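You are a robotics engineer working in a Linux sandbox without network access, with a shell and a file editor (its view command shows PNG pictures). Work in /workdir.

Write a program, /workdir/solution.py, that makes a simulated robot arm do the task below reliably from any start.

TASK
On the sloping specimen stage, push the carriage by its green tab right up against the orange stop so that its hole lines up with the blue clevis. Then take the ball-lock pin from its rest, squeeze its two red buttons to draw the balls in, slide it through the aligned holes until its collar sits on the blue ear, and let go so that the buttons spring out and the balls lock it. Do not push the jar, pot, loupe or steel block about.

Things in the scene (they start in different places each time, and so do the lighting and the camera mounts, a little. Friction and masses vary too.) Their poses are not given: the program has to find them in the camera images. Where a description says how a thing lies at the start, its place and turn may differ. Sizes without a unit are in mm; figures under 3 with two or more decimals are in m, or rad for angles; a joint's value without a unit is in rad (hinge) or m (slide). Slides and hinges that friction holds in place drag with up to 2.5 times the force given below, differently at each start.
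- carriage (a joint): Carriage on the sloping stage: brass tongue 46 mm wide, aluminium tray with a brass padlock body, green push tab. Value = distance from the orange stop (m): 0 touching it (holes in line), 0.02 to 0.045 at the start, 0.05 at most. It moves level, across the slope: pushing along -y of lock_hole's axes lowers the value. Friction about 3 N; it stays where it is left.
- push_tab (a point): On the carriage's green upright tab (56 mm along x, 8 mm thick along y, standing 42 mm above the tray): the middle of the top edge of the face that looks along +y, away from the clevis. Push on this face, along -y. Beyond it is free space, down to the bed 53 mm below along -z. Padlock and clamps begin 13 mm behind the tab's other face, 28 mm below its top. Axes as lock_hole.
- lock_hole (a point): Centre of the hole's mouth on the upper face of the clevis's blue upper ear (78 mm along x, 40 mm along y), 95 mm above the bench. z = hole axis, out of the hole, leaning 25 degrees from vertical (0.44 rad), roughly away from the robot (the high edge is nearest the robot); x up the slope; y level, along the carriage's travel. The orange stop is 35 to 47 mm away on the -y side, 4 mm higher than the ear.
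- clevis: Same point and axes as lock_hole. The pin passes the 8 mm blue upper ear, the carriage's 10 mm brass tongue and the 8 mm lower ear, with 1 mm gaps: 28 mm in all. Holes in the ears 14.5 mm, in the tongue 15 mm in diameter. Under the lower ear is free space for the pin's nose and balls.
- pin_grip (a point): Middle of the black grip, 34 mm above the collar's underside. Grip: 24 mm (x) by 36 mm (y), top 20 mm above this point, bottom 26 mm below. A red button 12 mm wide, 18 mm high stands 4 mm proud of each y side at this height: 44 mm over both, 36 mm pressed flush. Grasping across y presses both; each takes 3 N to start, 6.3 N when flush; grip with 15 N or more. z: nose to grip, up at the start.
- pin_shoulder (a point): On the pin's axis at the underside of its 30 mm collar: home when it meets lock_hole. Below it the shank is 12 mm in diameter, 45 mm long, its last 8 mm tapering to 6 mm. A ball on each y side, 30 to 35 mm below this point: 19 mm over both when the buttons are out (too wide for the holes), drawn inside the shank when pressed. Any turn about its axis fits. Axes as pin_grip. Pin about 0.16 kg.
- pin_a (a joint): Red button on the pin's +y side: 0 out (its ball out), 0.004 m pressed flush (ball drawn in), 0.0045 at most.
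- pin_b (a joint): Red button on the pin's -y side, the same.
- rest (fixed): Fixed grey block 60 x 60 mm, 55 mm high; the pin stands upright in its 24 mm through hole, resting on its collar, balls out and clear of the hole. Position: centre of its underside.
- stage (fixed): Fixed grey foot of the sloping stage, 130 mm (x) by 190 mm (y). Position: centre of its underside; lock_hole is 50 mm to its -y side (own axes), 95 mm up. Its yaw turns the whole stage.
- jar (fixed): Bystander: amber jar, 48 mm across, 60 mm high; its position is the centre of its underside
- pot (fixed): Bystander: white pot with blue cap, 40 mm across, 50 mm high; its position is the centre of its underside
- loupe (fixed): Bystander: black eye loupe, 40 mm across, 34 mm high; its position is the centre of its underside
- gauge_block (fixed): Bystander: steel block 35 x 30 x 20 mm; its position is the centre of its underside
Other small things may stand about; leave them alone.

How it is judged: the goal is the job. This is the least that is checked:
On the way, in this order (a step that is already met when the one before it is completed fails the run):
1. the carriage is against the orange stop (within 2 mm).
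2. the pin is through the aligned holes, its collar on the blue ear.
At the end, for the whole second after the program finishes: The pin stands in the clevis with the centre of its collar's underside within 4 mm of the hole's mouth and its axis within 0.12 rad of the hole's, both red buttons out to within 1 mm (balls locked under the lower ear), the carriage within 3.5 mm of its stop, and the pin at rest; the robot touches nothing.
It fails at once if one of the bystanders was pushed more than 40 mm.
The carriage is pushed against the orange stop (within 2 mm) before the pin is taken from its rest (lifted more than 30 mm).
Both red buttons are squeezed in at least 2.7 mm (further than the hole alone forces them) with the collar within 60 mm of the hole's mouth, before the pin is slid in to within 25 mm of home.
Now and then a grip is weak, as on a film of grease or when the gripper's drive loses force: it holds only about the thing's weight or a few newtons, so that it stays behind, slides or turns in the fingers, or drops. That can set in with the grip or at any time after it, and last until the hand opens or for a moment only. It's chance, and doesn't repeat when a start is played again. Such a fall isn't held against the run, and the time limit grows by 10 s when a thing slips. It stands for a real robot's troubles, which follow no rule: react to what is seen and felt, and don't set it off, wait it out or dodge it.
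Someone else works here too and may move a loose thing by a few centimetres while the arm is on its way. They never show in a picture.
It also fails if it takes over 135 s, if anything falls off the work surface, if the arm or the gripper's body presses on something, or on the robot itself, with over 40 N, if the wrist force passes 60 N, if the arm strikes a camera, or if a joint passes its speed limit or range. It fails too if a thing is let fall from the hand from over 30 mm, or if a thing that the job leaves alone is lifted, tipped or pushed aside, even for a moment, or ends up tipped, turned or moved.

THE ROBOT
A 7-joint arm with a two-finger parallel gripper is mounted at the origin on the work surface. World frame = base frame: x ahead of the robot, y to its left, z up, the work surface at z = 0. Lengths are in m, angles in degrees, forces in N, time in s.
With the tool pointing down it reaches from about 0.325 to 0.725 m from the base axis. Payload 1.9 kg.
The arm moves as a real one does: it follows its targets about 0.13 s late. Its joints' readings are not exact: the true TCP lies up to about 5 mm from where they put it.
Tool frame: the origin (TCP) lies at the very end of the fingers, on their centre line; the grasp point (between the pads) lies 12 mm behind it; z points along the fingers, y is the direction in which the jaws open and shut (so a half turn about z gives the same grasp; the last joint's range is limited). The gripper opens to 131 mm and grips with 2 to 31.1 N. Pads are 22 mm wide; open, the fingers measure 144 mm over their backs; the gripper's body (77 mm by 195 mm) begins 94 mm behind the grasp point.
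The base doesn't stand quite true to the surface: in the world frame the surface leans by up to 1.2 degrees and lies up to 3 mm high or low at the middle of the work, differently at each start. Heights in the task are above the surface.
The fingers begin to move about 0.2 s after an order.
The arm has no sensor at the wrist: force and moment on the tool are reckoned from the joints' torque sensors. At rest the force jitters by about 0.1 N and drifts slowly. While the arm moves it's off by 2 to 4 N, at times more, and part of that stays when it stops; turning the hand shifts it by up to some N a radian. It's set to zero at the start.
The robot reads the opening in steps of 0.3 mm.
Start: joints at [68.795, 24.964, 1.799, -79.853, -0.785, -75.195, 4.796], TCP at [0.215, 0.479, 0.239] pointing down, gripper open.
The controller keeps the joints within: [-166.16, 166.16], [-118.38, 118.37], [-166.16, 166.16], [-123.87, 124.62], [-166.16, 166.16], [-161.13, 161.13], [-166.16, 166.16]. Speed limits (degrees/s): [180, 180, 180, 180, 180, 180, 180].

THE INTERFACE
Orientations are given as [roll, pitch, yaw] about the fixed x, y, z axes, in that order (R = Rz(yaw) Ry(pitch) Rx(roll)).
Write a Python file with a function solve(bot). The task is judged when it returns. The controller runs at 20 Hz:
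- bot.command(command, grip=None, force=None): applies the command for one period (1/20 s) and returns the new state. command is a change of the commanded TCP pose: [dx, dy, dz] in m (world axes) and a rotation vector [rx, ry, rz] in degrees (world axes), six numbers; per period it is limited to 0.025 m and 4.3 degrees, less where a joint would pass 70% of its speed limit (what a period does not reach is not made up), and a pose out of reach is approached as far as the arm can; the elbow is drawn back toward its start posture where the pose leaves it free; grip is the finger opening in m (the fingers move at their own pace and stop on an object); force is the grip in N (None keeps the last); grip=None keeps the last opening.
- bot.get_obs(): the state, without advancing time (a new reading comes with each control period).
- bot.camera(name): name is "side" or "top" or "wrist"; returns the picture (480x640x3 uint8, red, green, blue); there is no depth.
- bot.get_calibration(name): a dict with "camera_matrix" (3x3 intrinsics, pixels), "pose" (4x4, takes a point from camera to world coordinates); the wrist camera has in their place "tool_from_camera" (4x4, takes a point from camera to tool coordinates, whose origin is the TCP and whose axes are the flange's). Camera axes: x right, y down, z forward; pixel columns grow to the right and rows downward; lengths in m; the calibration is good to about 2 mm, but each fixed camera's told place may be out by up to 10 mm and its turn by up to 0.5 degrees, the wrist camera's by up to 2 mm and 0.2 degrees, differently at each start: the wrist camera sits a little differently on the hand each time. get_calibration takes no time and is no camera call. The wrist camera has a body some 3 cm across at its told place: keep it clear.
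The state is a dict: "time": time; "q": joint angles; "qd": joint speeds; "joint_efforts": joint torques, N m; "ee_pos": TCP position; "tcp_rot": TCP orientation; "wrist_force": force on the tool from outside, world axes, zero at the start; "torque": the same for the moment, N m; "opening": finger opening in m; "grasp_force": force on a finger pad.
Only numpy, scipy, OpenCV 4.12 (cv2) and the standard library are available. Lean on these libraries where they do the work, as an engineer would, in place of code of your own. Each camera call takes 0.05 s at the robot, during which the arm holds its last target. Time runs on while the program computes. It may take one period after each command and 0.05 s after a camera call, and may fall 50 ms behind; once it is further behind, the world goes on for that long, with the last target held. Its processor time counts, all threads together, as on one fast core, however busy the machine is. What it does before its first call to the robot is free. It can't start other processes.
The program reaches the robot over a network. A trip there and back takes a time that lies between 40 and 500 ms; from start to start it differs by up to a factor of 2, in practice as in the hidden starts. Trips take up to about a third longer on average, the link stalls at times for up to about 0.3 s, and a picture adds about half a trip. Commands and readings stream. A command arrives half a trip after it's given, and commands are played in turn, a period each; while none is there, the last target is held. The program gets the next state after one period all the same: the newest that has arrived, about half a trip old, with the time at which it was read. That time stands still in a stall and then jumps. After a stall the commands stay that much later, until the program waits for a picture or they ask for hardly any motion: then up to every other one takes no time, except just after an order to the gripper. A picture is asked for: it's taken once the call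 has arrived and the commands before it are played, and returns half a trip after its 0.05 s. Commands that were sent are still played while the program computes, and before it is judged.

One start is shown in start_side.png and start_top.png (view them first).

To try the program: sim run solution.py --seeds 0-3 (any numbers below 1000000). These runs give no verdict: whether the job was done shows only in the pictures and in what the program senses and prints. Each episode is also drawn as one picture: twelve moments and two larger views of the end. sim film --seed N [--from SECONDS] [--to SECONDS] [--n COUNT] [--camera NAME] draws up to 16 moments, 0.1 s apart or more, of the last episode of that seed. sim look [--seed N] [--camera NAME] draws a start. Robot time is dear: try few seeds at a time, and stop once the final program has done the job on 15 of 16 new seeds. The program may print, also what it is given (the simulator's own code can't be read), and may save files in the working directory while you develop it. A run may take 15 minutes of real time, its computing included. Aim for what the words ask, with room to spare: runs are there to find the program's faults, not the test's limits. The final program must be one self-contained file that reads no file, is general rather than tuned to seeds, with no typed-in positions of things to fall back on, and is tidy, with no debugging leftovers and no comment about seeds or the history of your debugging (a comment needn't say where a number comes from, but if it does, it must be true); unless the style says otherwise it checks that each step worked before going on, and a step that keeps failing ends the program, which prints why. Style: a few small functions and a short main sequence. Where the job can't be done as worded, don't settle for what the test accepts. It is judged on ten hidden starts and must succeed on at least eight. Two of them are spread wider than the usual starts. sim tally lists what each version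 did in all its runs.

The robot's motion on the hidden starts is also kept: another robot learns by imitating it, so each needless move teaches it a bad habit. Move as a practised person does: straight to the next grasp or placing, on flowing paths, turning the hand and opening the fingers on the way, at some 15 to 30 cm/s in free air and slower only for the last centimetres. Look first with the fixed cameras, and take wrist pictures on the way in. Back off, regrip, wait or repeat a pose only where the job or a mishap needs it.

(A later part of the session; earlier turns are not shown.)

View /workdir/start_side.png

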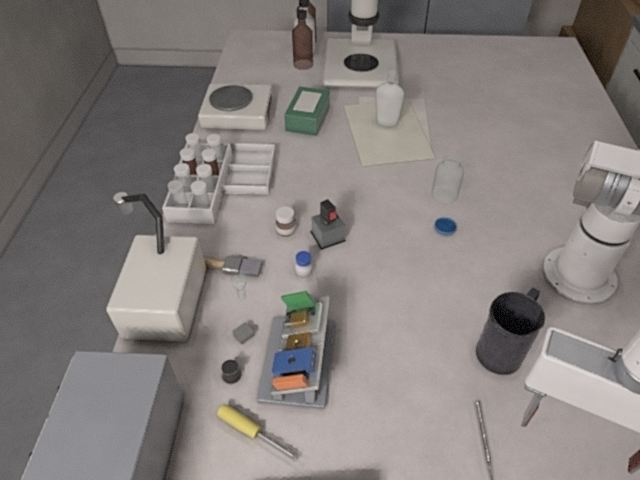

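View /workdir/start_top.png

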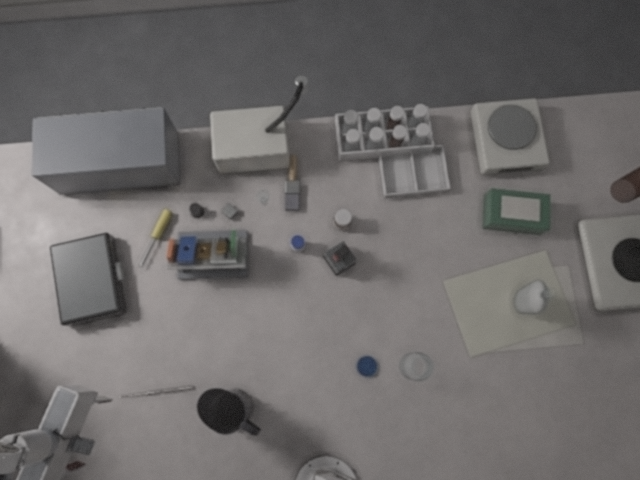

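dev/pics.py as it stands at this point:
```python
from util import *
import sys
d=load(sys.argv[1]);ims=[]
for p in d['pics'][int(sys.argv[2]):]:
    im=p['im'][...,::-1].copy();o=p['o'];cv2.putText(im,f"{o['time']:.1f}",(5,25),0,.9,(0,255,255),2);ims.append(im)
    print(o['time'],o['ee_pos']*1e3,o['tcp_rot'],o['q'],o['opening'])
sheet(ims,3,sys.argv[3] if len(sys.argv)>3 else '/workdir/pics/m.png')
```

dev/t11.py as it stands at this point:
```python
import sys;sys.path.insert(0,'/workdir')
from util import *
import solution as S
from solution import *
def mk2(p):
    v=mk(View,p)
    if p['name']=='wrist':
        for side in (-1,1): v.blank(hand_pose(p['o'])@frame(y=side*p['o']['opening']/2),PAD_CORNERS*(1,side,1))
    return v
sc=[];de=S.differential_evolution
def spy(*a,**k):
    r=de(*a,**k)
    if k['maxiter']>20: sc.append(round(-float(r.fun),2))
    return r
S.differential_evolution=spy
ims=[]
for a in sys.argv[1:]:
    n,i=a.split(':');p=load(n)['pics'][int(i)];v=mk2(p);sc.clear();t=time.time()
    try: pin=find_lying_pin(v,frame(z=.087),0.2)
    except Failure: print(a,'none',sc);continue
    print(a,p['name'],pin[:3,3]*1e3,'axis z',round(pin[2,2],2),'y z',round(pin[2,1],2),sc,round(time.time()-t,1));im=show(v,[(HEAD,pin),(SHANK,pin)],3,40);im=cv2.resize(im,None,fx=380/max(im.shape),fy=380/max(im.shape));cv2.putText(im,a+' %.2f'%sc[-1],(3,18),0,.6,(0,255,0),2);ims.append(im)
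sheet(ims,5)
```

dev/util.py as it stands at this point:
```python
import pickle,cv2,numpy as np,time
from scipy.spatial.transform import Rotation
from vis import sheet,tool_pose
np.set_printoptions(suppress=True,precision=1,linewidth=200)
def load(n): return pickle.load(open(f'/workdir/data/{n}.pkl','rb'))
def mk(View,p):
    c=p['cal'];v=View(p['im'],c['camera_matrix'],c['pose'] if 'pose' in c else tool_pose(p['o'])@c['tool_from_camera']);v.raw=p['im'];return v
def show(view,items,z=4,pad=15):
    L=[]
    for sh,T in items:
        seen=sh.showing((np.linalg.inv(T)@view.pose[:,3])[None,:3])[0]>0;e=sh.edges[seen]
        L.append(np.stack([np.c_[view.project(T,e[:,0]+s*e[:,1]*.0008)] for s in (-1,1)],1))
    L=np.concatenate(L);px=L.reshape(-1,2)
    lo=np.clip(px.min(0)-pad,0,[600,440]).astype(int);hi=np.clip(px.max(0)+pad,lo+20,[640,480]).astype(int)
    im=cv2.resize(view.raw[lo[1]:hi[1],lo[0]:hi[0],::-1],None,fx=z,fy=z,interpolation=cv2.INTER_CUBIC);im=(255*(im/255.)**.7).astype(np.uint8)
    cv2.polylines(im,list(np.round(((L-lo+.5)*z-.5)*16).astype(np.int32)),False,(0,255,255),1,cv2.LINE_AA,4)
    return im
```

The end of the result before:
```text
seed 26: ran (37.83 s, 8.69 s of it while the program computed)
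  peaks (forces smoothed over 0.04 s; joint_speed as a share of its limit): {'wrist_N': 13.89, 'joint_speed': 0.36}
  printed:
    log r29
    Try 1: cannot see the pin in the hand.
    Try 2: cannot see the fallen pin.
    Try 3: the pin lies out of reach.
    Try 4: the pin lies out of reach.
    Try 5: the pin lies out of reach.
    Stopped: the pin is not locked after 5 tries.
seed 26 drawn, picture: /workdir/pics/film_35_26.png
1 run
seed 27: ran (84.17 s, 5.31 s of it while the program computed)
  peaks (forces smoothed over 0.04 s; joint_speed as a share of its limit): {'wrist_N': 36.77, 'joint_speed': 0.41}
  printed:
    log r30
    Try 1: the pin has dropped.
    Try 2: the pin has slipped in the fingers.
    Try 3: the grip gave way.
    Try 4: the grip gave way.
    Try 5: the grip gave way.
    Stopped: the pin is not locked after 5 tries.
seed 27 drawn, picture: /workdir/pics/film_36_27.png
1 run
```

```bash
cd /workdir/dev; python3 pics.py r29 3; python3 pics.py r30 3 /workdir/pics/m2.png
```

View /workdir/pics/m.png

View /workdir/pics/m2.png

```text
15.05 [464.9 259.1 181.9] [179.9  25.2   8.5] [  22.5   46.7   12.5  -54.9    1.  -102.2   24.5] 0.000548
17.6583 [470.7 197.8 220.4] [180.   -0.   22.8] [ 23.8  23.2   4.7 -85.5  -2.  -71.4   6. ] 0.075076
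18.7167 [470.6 197.8 219.8] [180.    0.   22.8] [ 23.8  23.2   4.7 -85.5  -2.  -71.4   5.9] 0.075076
24.3667 [473.4 -50.7  92.3] [-180.     0.   -90.5] [  7.8  32.2 -13.3 -97.6   9.1 -51.2  81.3] 0.056992
25.6917 [473.2 -50.9  92.2] [-180.    -0.   -90.5] [  6.6  31.6 -11.6 -98.1   7.8 -51.1  82.3] 0.056992
26.7833 [473.2 -50.8  92.2] [180.   -0.  -90.5] [  6.6  31.6 -11.6 -98.1   7.8 -51.1  82.3] 0.056992
29.75 [473.2 -50.9  92.2] [-180.     0.   -90.5] [  5.7  31.2 -10.2 -98.5   6.8 -50.9  83.1] 0.056992
30.9 [473.2 -50.8  92.2] [-180.    -0.   -90.5] [  5.7  31.2 -10.1 -98.5   6.7 -50.9  83.2] 0.056992
33.5917 [473.2 -50.9  92.2] [-180.    -0.   -90.5] [  4.8  30.8  -8.9 -98.8   5.9 -50.8  83.9] 0.056992
34.6917 [473.2 -50.9  92.2] [-180.    -0.   -90.5] [  4.8  30.8  -8.9 -98.8   5.9 -50.8  83.9] 0.056992
15.7333 [492.5 -72.  180.2] [-179.9   25.2   -6.5] [ -6.2  44.3   3.5 -61.6  -1.  -99.4   3.4] 0.035894
20.8083 [487.5 -71.3 220.9] [-180.    -0.    -8.3] [ -3.9  21.8  -0.  -87.7   0.  -70.4   4.4] 0.075076
25.0417 [ 523.8 -111.7  105.3] [179.9  -0.   29.2] [-11.2  32.8   4.9 -90.4  -3.2 -56.9 -34.6] 0.056992
48.6417 [593.2 215.2  77.8] [-180.   -42.9   67.7] [ -10.1   38.8   18.   -97.3   50.1  -36.6 -104.5] 0.037538
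52.2917 [590.6 207.3 168.1] [180.   -0.   67.7] [ 20.5  40.8   4.5 -64.7  -3.1 -74.6 -42.9] 0.075076
57.9167 [492.5 -72.4 180.1] [-180.    25.2   -6.5] [ -3.8  45.5  -1.6 -60.3   1.8 -99.5   1.2] 0.035894
61.3167 [605.1 207.2 184.3] [-180.     0.2   -7.3] [ 19.7  42.3   5.3 -59.1  -3.5 -78.9  31.6] 0.035894
67.8583 [604.4 206.8  94.1] [180.    0.8  -7.3] [ 18.7  46.5   6.6 -66.5  -4.7 -68.   32.4] 0.035894
70.6333 [590.8 207.7 167.6] [-180.    -0.    -7.3] [ 19.4  40.5   6.6 -65.2  -4.5 -74.5  32.9] 0.075076
75.6417 [590.7 207.9 167.7] [-180.    -0.    -2.3] [ 19.3  40.4   6.8 -65.3  -4.6 -74.5  28. ] 0.075076
80.6667 [590.7 207.8 167.5] [180.   -0.   12.7] [ 19.2  40.4   7.1 -65.4  -4.8 -74.5  13.1] 0.075076
```

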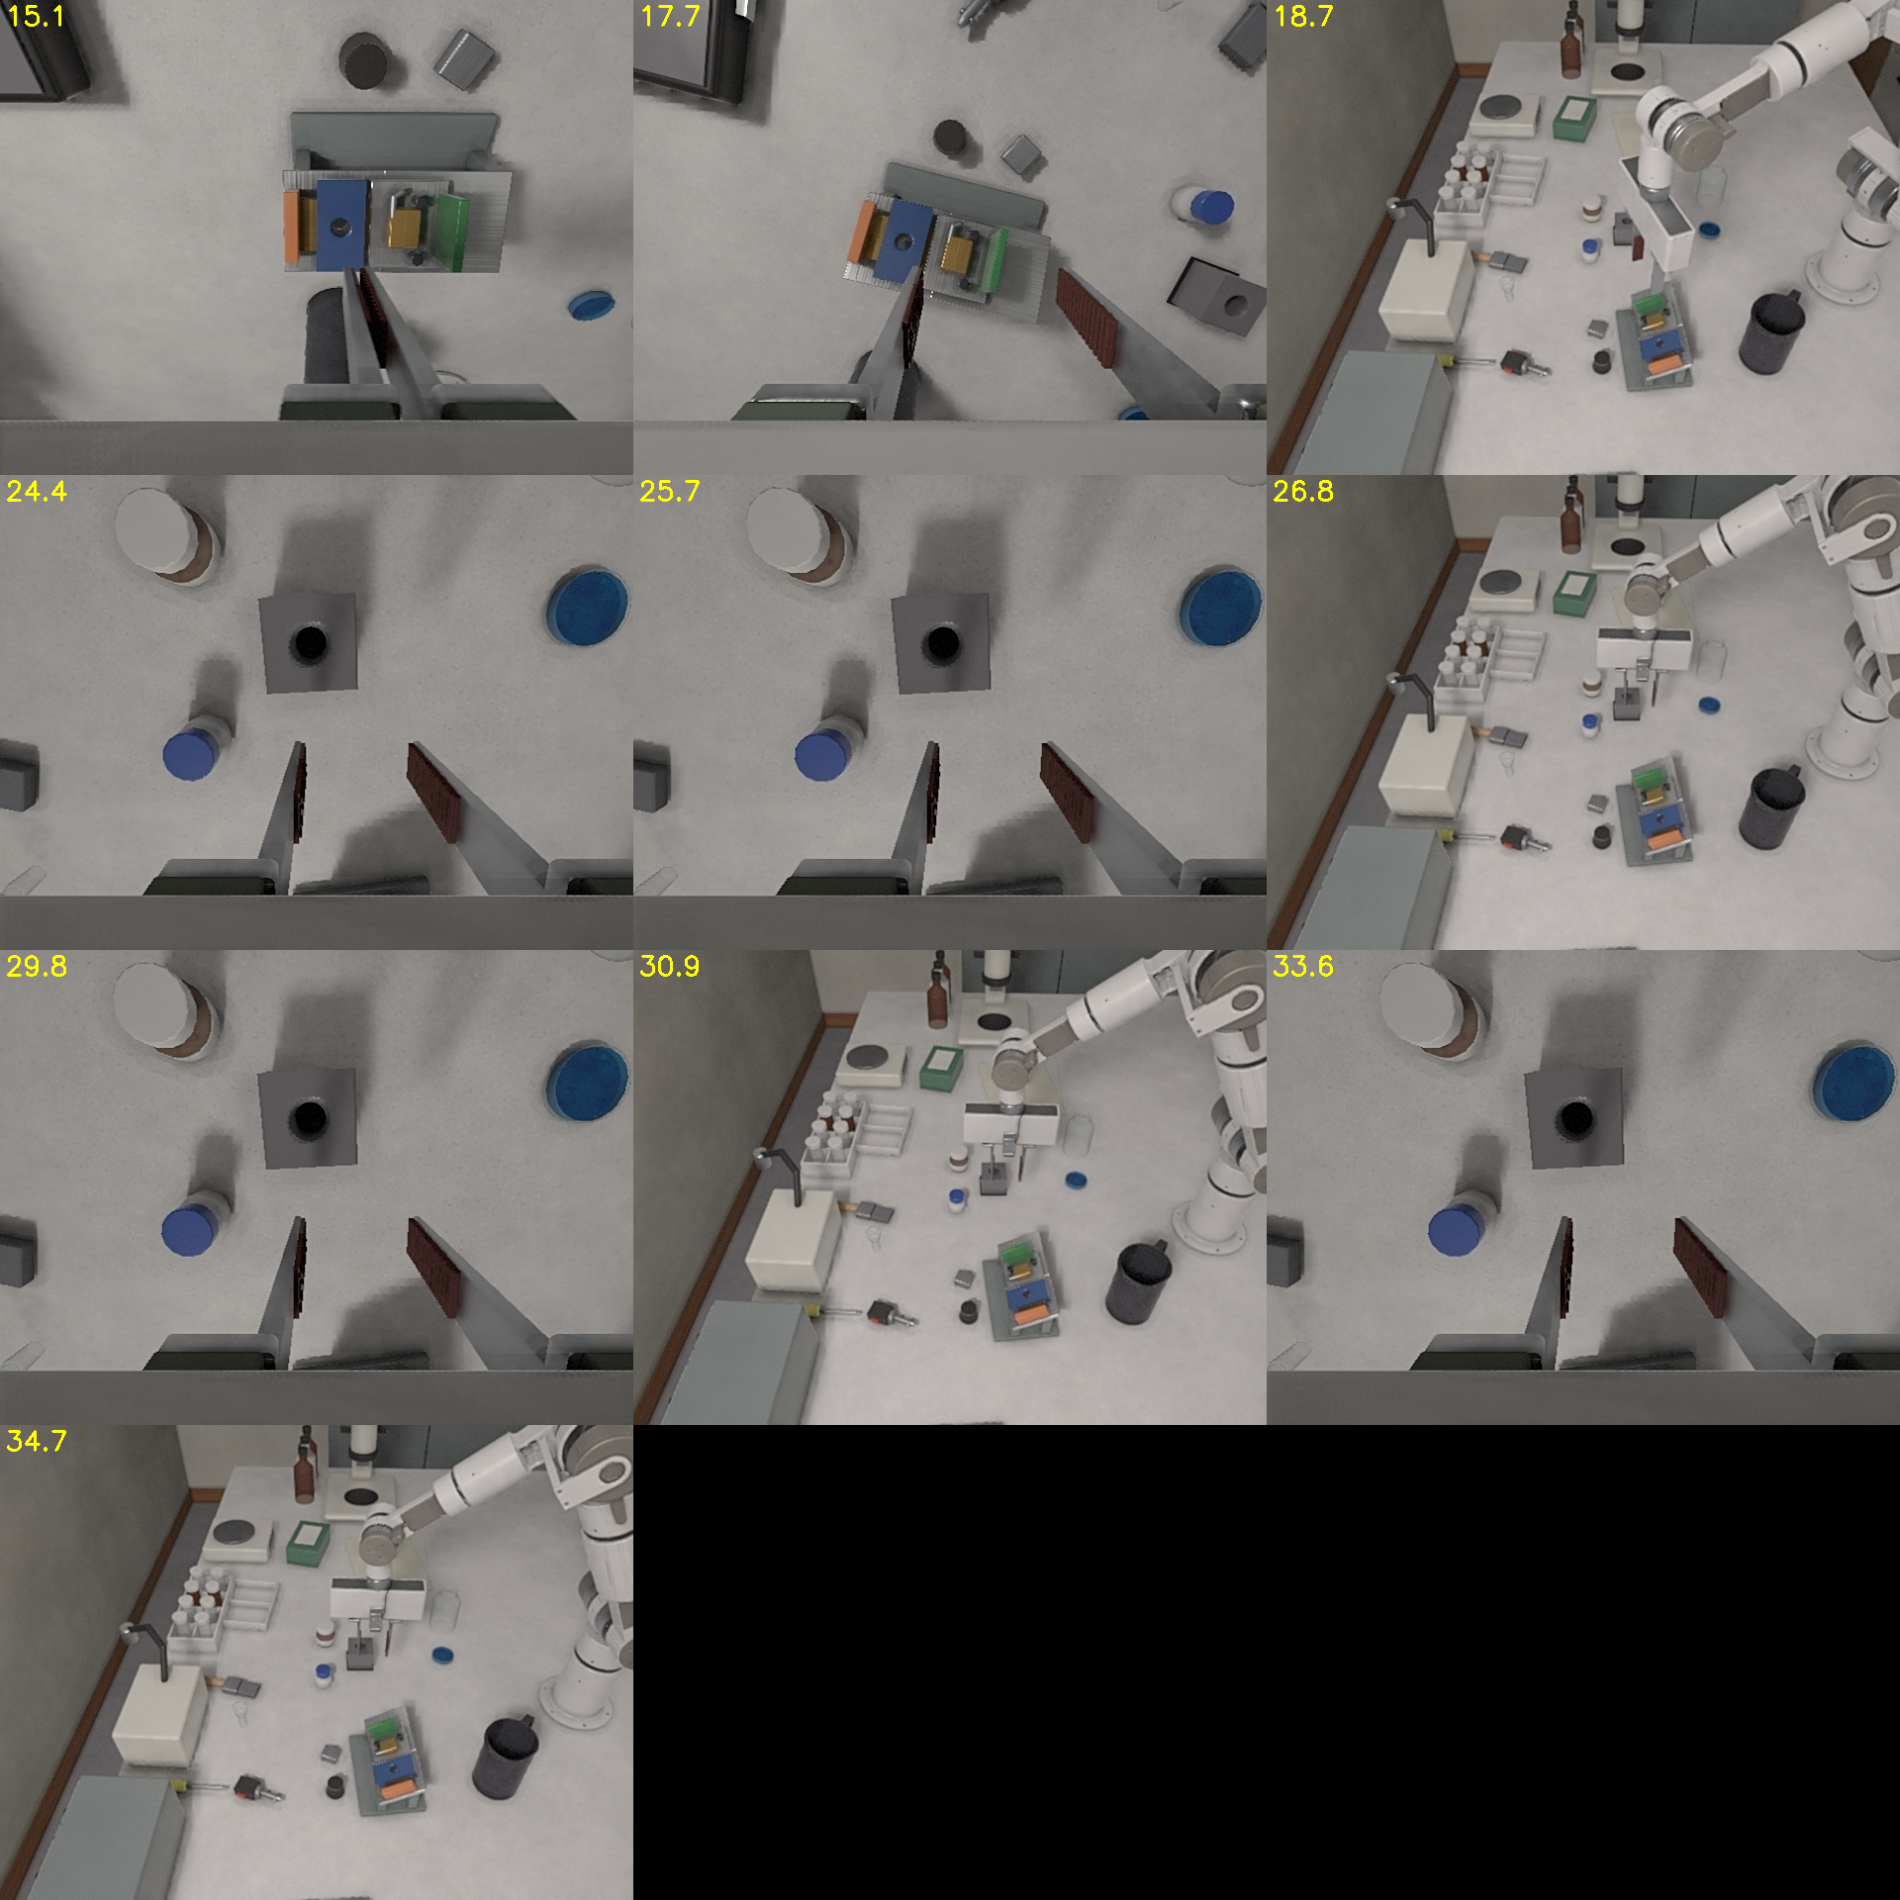

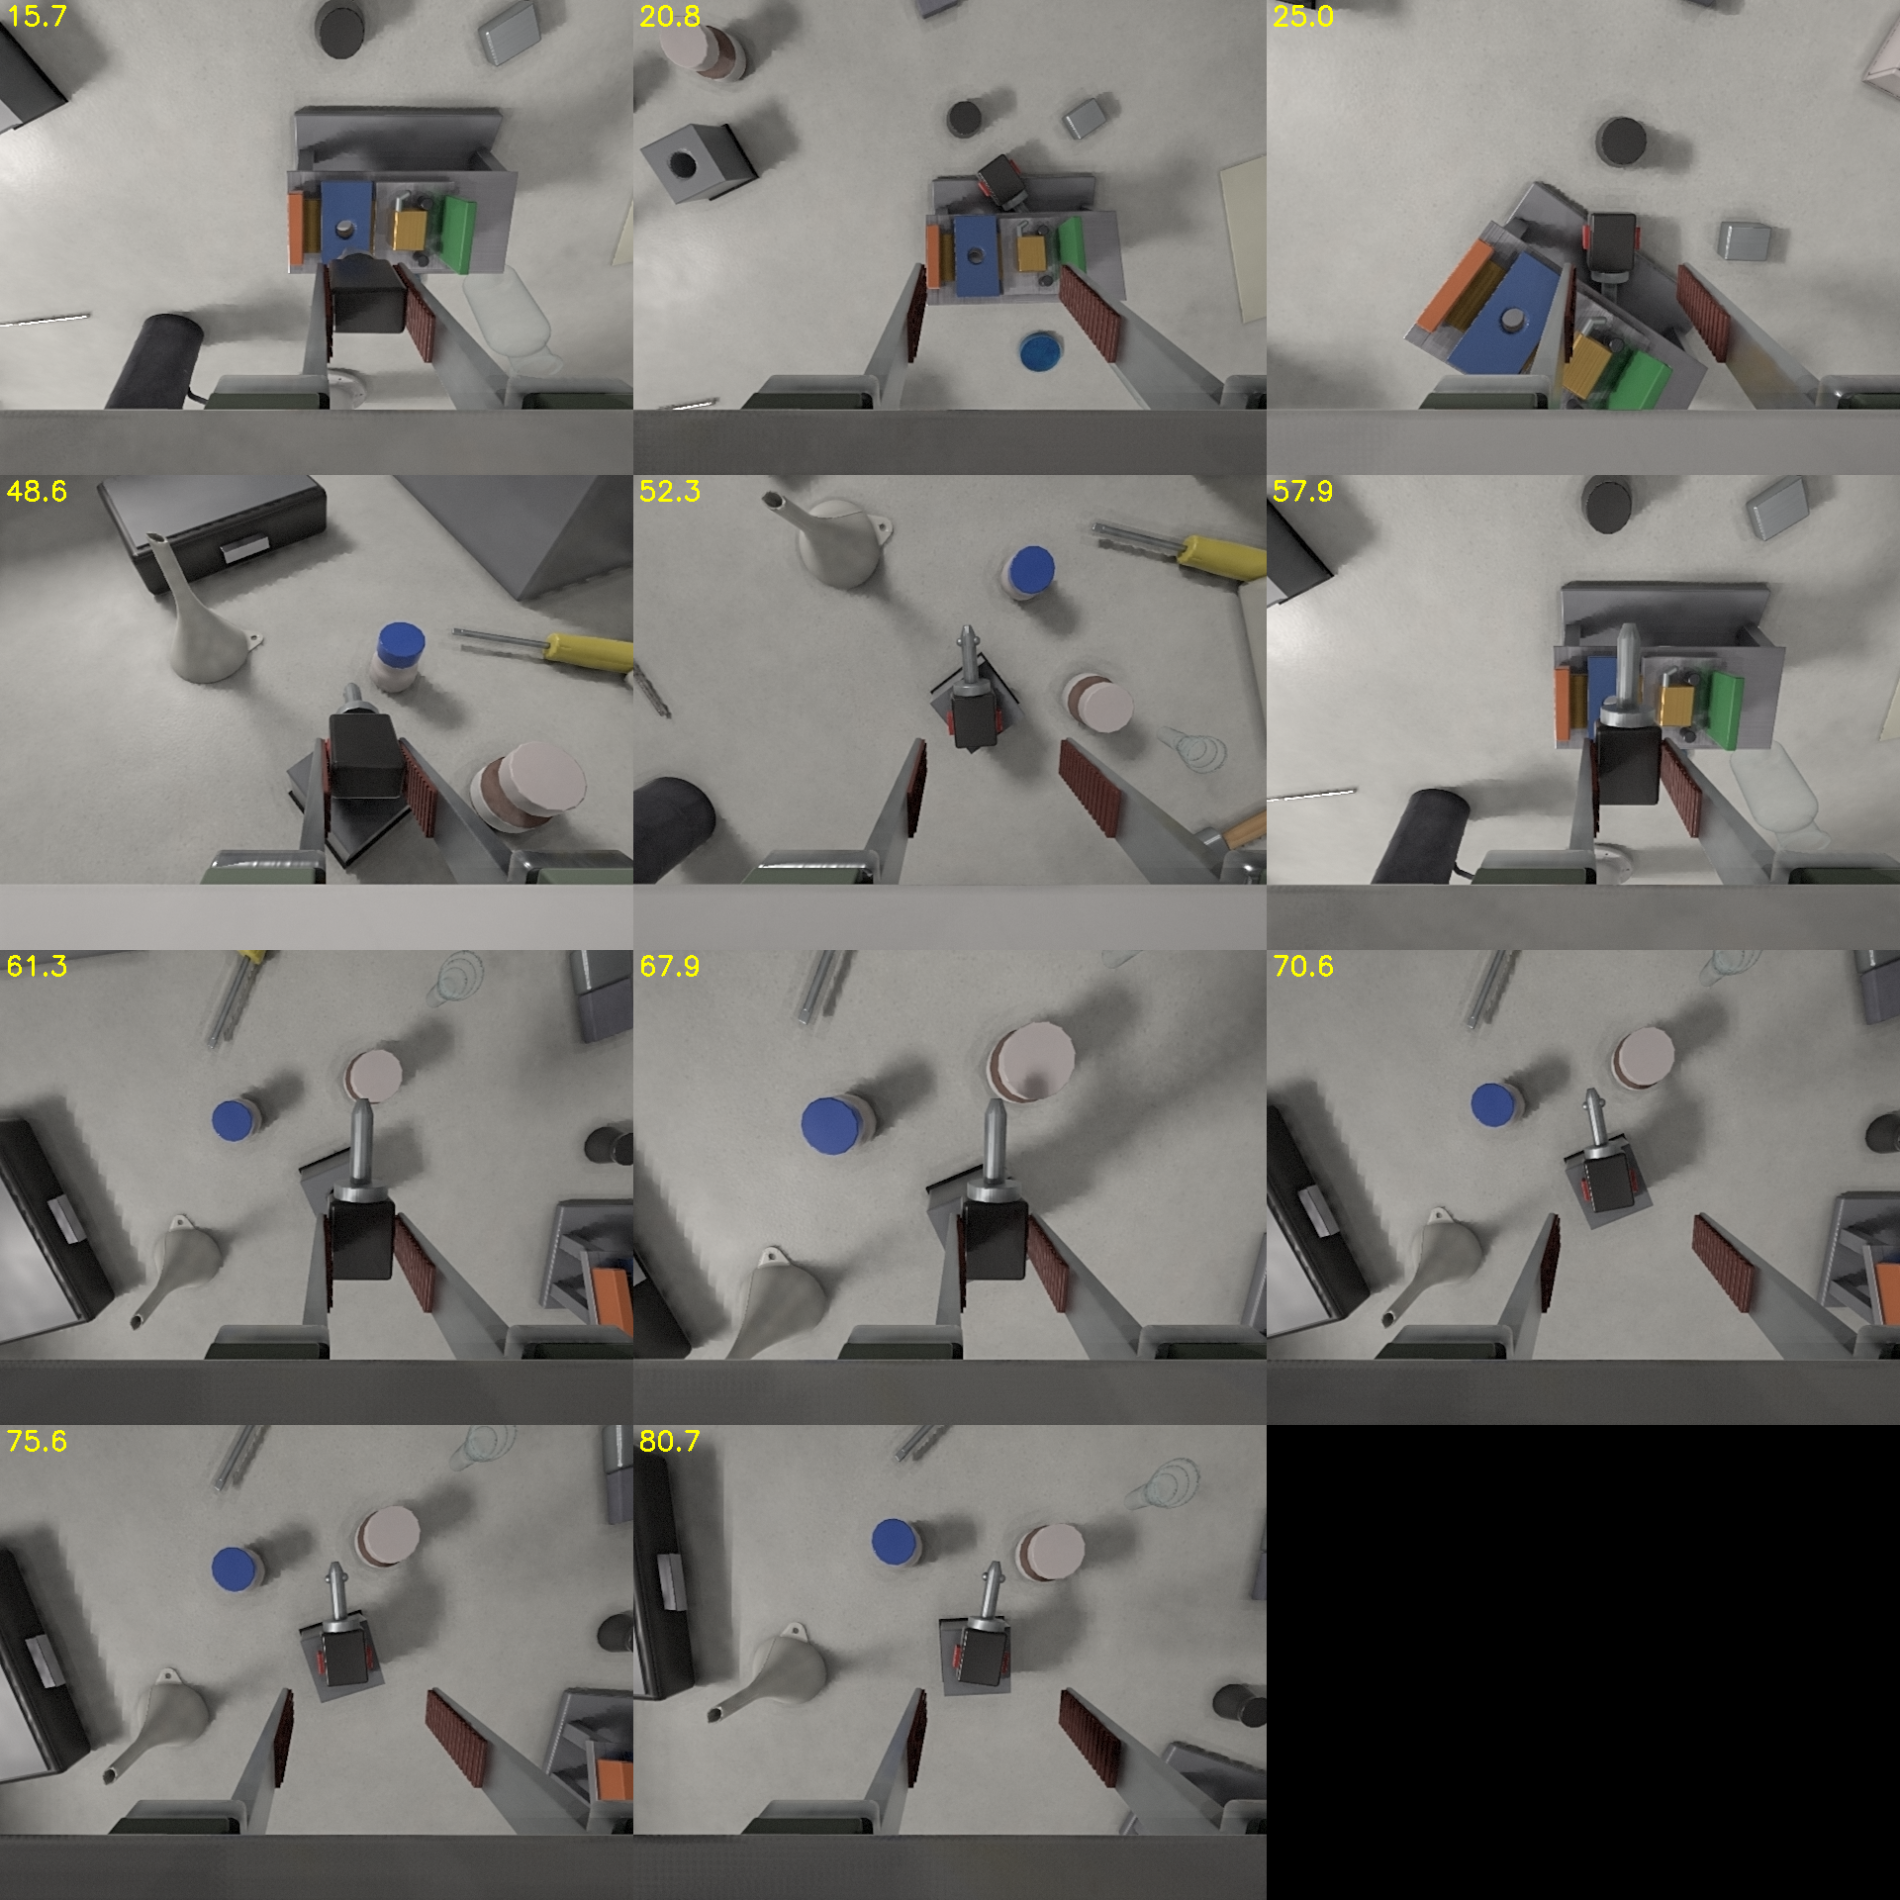

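```bash
cd /workdir/dev; python3 t11.py r30:4 r30:5 r29:5 r29:8; python3 - <<'E'
from util import *
d=load('r30')
for i,(c,g,o) in enumerate(d['log']):
    if 31<o['time']<49 and i%6==0: print(round(o['time'],2),g,o['ee_pos']*1e3,o['tcp_rot'],o['wrist_force'],round(o['opening']*1e3,1),round(o['grasp_force'],1))
E
cd ..; sim film --seed 27 --from 34 --to 47 --n 16 --camera side
```

```text
r30:4 wrist [ 528.  -111.    13.2] axis z -0.04 y z -0.11 [0.96, 0.96] 1.6
r30:5 wrist [ 526.6 -111.1   14.4] axis z 0.01 y z -0.23 [1.02, 1.09] 1.7
r29:5 side [473.3 -50.3  13.9] axis z 0.07 y z 1.0 [0.7, 0.7] 1.4
r29:8 side [721.6 270.9  13.9] axis z -0.15 y z 0.11 [0.66, 0.77] 1.5
31.04 0.057 [ 526.7 -108.8   46.1] [-179.9    0.1   28.1] [-1.6 -0.1  0.7] 57.0 0.0
31.33 0.057 [ 526.7 -108.8   42. ] [-179.9    0.1   28.1] [-1.4 -1.5  0.8] 57.0 0.0
31.63 0.057 [ 526.7 -108.8   37.9] [-179.9    0.1   28.1] [-3.6 -0.8  1.4] 57.0 0.0
31.93 0.057 [ 526.7 -108.8   33.6] [-179.9    0.1   28.1] [-4.3 -0.9  1.2] 57.0 0.0
32.23 0.057 [ 526.7 -108.8   29.5] [-179.9    0.1   28.1] [-1.6 -1.1  1.6] 57.0 0.0
32.49 0.057 [ 526.7 -108.8   25.8] [-179.9    0.1   28.1] [-2.2 -1.1  1.5] 57.0 0.0
32.83 0.057 [ 526.7 -108.8   21.2] [-179.9    0.1   28.1] [-1.3  0.9  0.6] 57.0 0.0
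33.13 0.057 [ 526.7 -108.8   16.9] [-179.9    0.1   28.1] [-1.9 -0.9  0.7] 57.0 0.0
33.42 0 [ 526.6 -108.8   14.1] [-179.9    0.1   28.1] [-2.6  1.5  1.5] 57.0 0.4
33.74 0 [ 526.7 -108.8   13.8] [-179.9    0.1   28.2] [-6.2  2.4 17.8] 57.0 8.7
34.03 0 [ 522.4 -100.3   13.4] [-179.     0.4   28.5] [-13.1   9.4  33. ] 36.7 27.1
34.35 0 [ 522.4 -100.3   13.4] [-179.     0.4   28.5] [-13.1  10.2  32.8] 36.7 26.5
34.63 0 [ 522.5 -100.4   13.5] [-179.     0.4   28.5] [-10.    7.9  18.6] 36.7 23.9
34.94 0 [ 526.4 -108.    42.6] [-179.9    0.1   28.1] [ 1.8 -0.3 -9.8] 35.9 22.0
35.21 0 [ 529.5 -106.5   91.5] [179.8  -0.2  28.1] [ 1.7 -2.4 -6.8] 35.9 22.0
35.54 0 [530.1 -84.8 166.4] [-179.8    0.2   27.9] [-2.2 -2.7 -3.3] 35.9 22.0
35.84 0 [539.9 -45.4 223. ] [-178.8   -3.9   31.6] [-2.6 -1.7 -1.7] 35.9 22.0
36.11 0 [550.6  11.7 229.6] [-176.5  -13.7   40.1] [ 0.2 -2.5 -0.5] 35.9 22.0
36.43 0 [565.9  86.8 230.6] [-176.1  -27.6   52.2] [-0.9 -0.1 -2.5] 35.9 22.0
36.73 0 [580.2 152.  228.3] [-178.7  -39.3   63.9] [-2.   0.  -0.8] 35.9 22.0
37.04 0 [588.9 189.9 198.3] [179.8 -42.6  67.7] [-0.5 -0.2 -1.2] 35.9 22.0
37.31 0 [592.1 210.5 170.9] [-180.   -42.8   67.8] [-0.1  1.9  0.1] 35.9 22.0
37.53 0 [592.9 214.6 166.2] [180.  -42.9  67.8] [-0.8 -0.3 -0.6] 35.9 22.0
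37.93 0 [595.8 224.2 156.6] [-179.8  -42.9   67.7] [ 1.3  0.2 -1.6] 35.9 22.0
38.23 0 [600.7 233.4 146.6] [-179.9  -42.9   67.7] [-0.9  0.2 -0.4] 35.9 22.0
38.53 0 [607.4 249.9 130.5] [-179.9  -42.9   67.7] [-1.  -0.4  0.9] 35.9 22.0
38.8 0 [611.6 261.  118. ] [-179.9  -42.9   67.7] [-0.3  1.8 -0.7] 35.9 22.0
39.13 0 [613.3 262.8 110.3] [179.9 -43.   67.8] [-2.1  0.4  0.1] 35.9 22.0
39.44 0 [612.8 262.8 102.9] [-180.   -42.9   67.7] [-1.1  1.2 -1.1] 35.9 22.0
39.72 0 [612.7 262.6  98.4] [-179.9  -42.9   67.7] [ 0.1  0.2 -0.6] 35.9 22.0
40.02 0 [612.6 262.6  98.1] [-180.   -43.    67.8] [0.7 1.9 1.1] 37.3 5.6
40.34 0 [610.2 256.9  98.1] [-179.9  -42.9   67.7] [-0.3  2.1 -1.7] 37.5 5.5
40.58 0 [608.5 252.4 102.5] [-180.   -42.9   67.7] [-0.2  2.2  0.1] 37.5 5.5
40.94 0 [604.9 246.4 108.4] [-179.8  -43.    67.7] [ 0.6  4.5 -1.5] 37.5 5.5
41.23 0 [602.9 239.4 112.3] [-179.9  -42.9   67.7] [ 0.3  3.6 -3.6] 37.5 5.5
41.52 0 [600.3 232.4 115.7] [-180.   -42.9   67.7] [-0.5  4.5 -2.2] 37.5 5.5
41.83 0 [597.7 225.2 118.6] [180.  -42.9  67.7] [-0.2  2.3 -0.6] 37.5 5.5
42.12 0 [594.5 218.  120.3] [-180.   -42.9   67.7] [-0.8  3.7  0.5] 37.5 5.5
42.42 0 [591.6 210.  121.1] [180.  -42.9  67.7] [ 0.2  2.5 -1.6] 37.5 5.5
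42.74 0 [589.7 206.2 121.6] [-179.9  -42.9   67.7] [ 0.6  3.2 -1.4] 37.5 5.5
43.02 0 [590.7 209.5 122.3] [-180.   -42.9   67.8] [0.4 1.  0.1] 37.5 5.5
43.3 0 [591.9 212.2 120.9] [-179.9  -43.    67.7] [1.1 0.4 0.3] 37.5 5.5
43.64 0 [592.2 213.1 116. ] [-179.9  -42.9   67.7] [-0.5  0.4  0. ] 37.5 5.5
43.94 0 [592.2 213.2 111.9] [-179.9  -42.9   67.7] [-0.8  2.2  1.9] 37.5 5.5
44.24 0 [592.2 213.5 109. ] [-179.9  -42.9   67.7] [0.3 3.  1.1] 37.5 5.5
44.51 0 [592.3 213.4 108.2] [-179.9  -42.9   67.7] [-1.6  4.   1.4] 37.5 5.5
44.81 0 [592.7 214.4  98.8] [-179.9  -42.9   67.8] [-0.8  0.2 -0.8] 37.5 5.5
45.14 0 [593.1 215.   88.8] [-179.9  -42.9   67.7] [-1.6  1.3  0.7] 37.5 5.5
45.44 0 [593.2 214.9  84.7] [-180.   -42.9   67.7] [-0.9  1.8  0.5] 37.5 5.5
45.74 0 [593.2 215.   83. ] [-180.   -42.9   67.7] [-1.1  1.3  2.1] 37.5 5.5
46.01 0 [593.3 215.1  82.9] [-180.   -42.9   67.7] [-1.4  1.1  2. ] 37.5 5.5
46.35 0 [593.2 214.8  82.7] [-179.9  -42.9   67.7] [-1.7  2.2  2.6] 37.5 5.5
46.62 0 [593.1 214.9  82.7] [-179.9  -42.9   67.7] [-1.   2.5  2.7] 37.5 5.5
46.88 0 [592.9 215.   82. ] [-179.9  -42.9   67.7] [-0.9  1.9  2.1] 37.5 5.5
47.24 0 [594.1 214.7  79.4] [179.9 -43.   67.8] [-2.2 -0.7  5.6] 37.5 5.5
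47.5 0 [593.9 214.3  78.1] [179.9 -42.9  67.7] [-0.  -0.4  4. ] 37.5 5.5
47.81 0 [593.7 214.3  77.8] [180.  -42.9  67.7] [-0.6 -1.   3.3] 37.5 5.5
48.92 0 [593.1 215.2  77.7] [-179.9  -42.9   67.7] [-0.7  0.6  2.7] 37.5 5.5
picture: /workdir/pics/part_1_27.png
```

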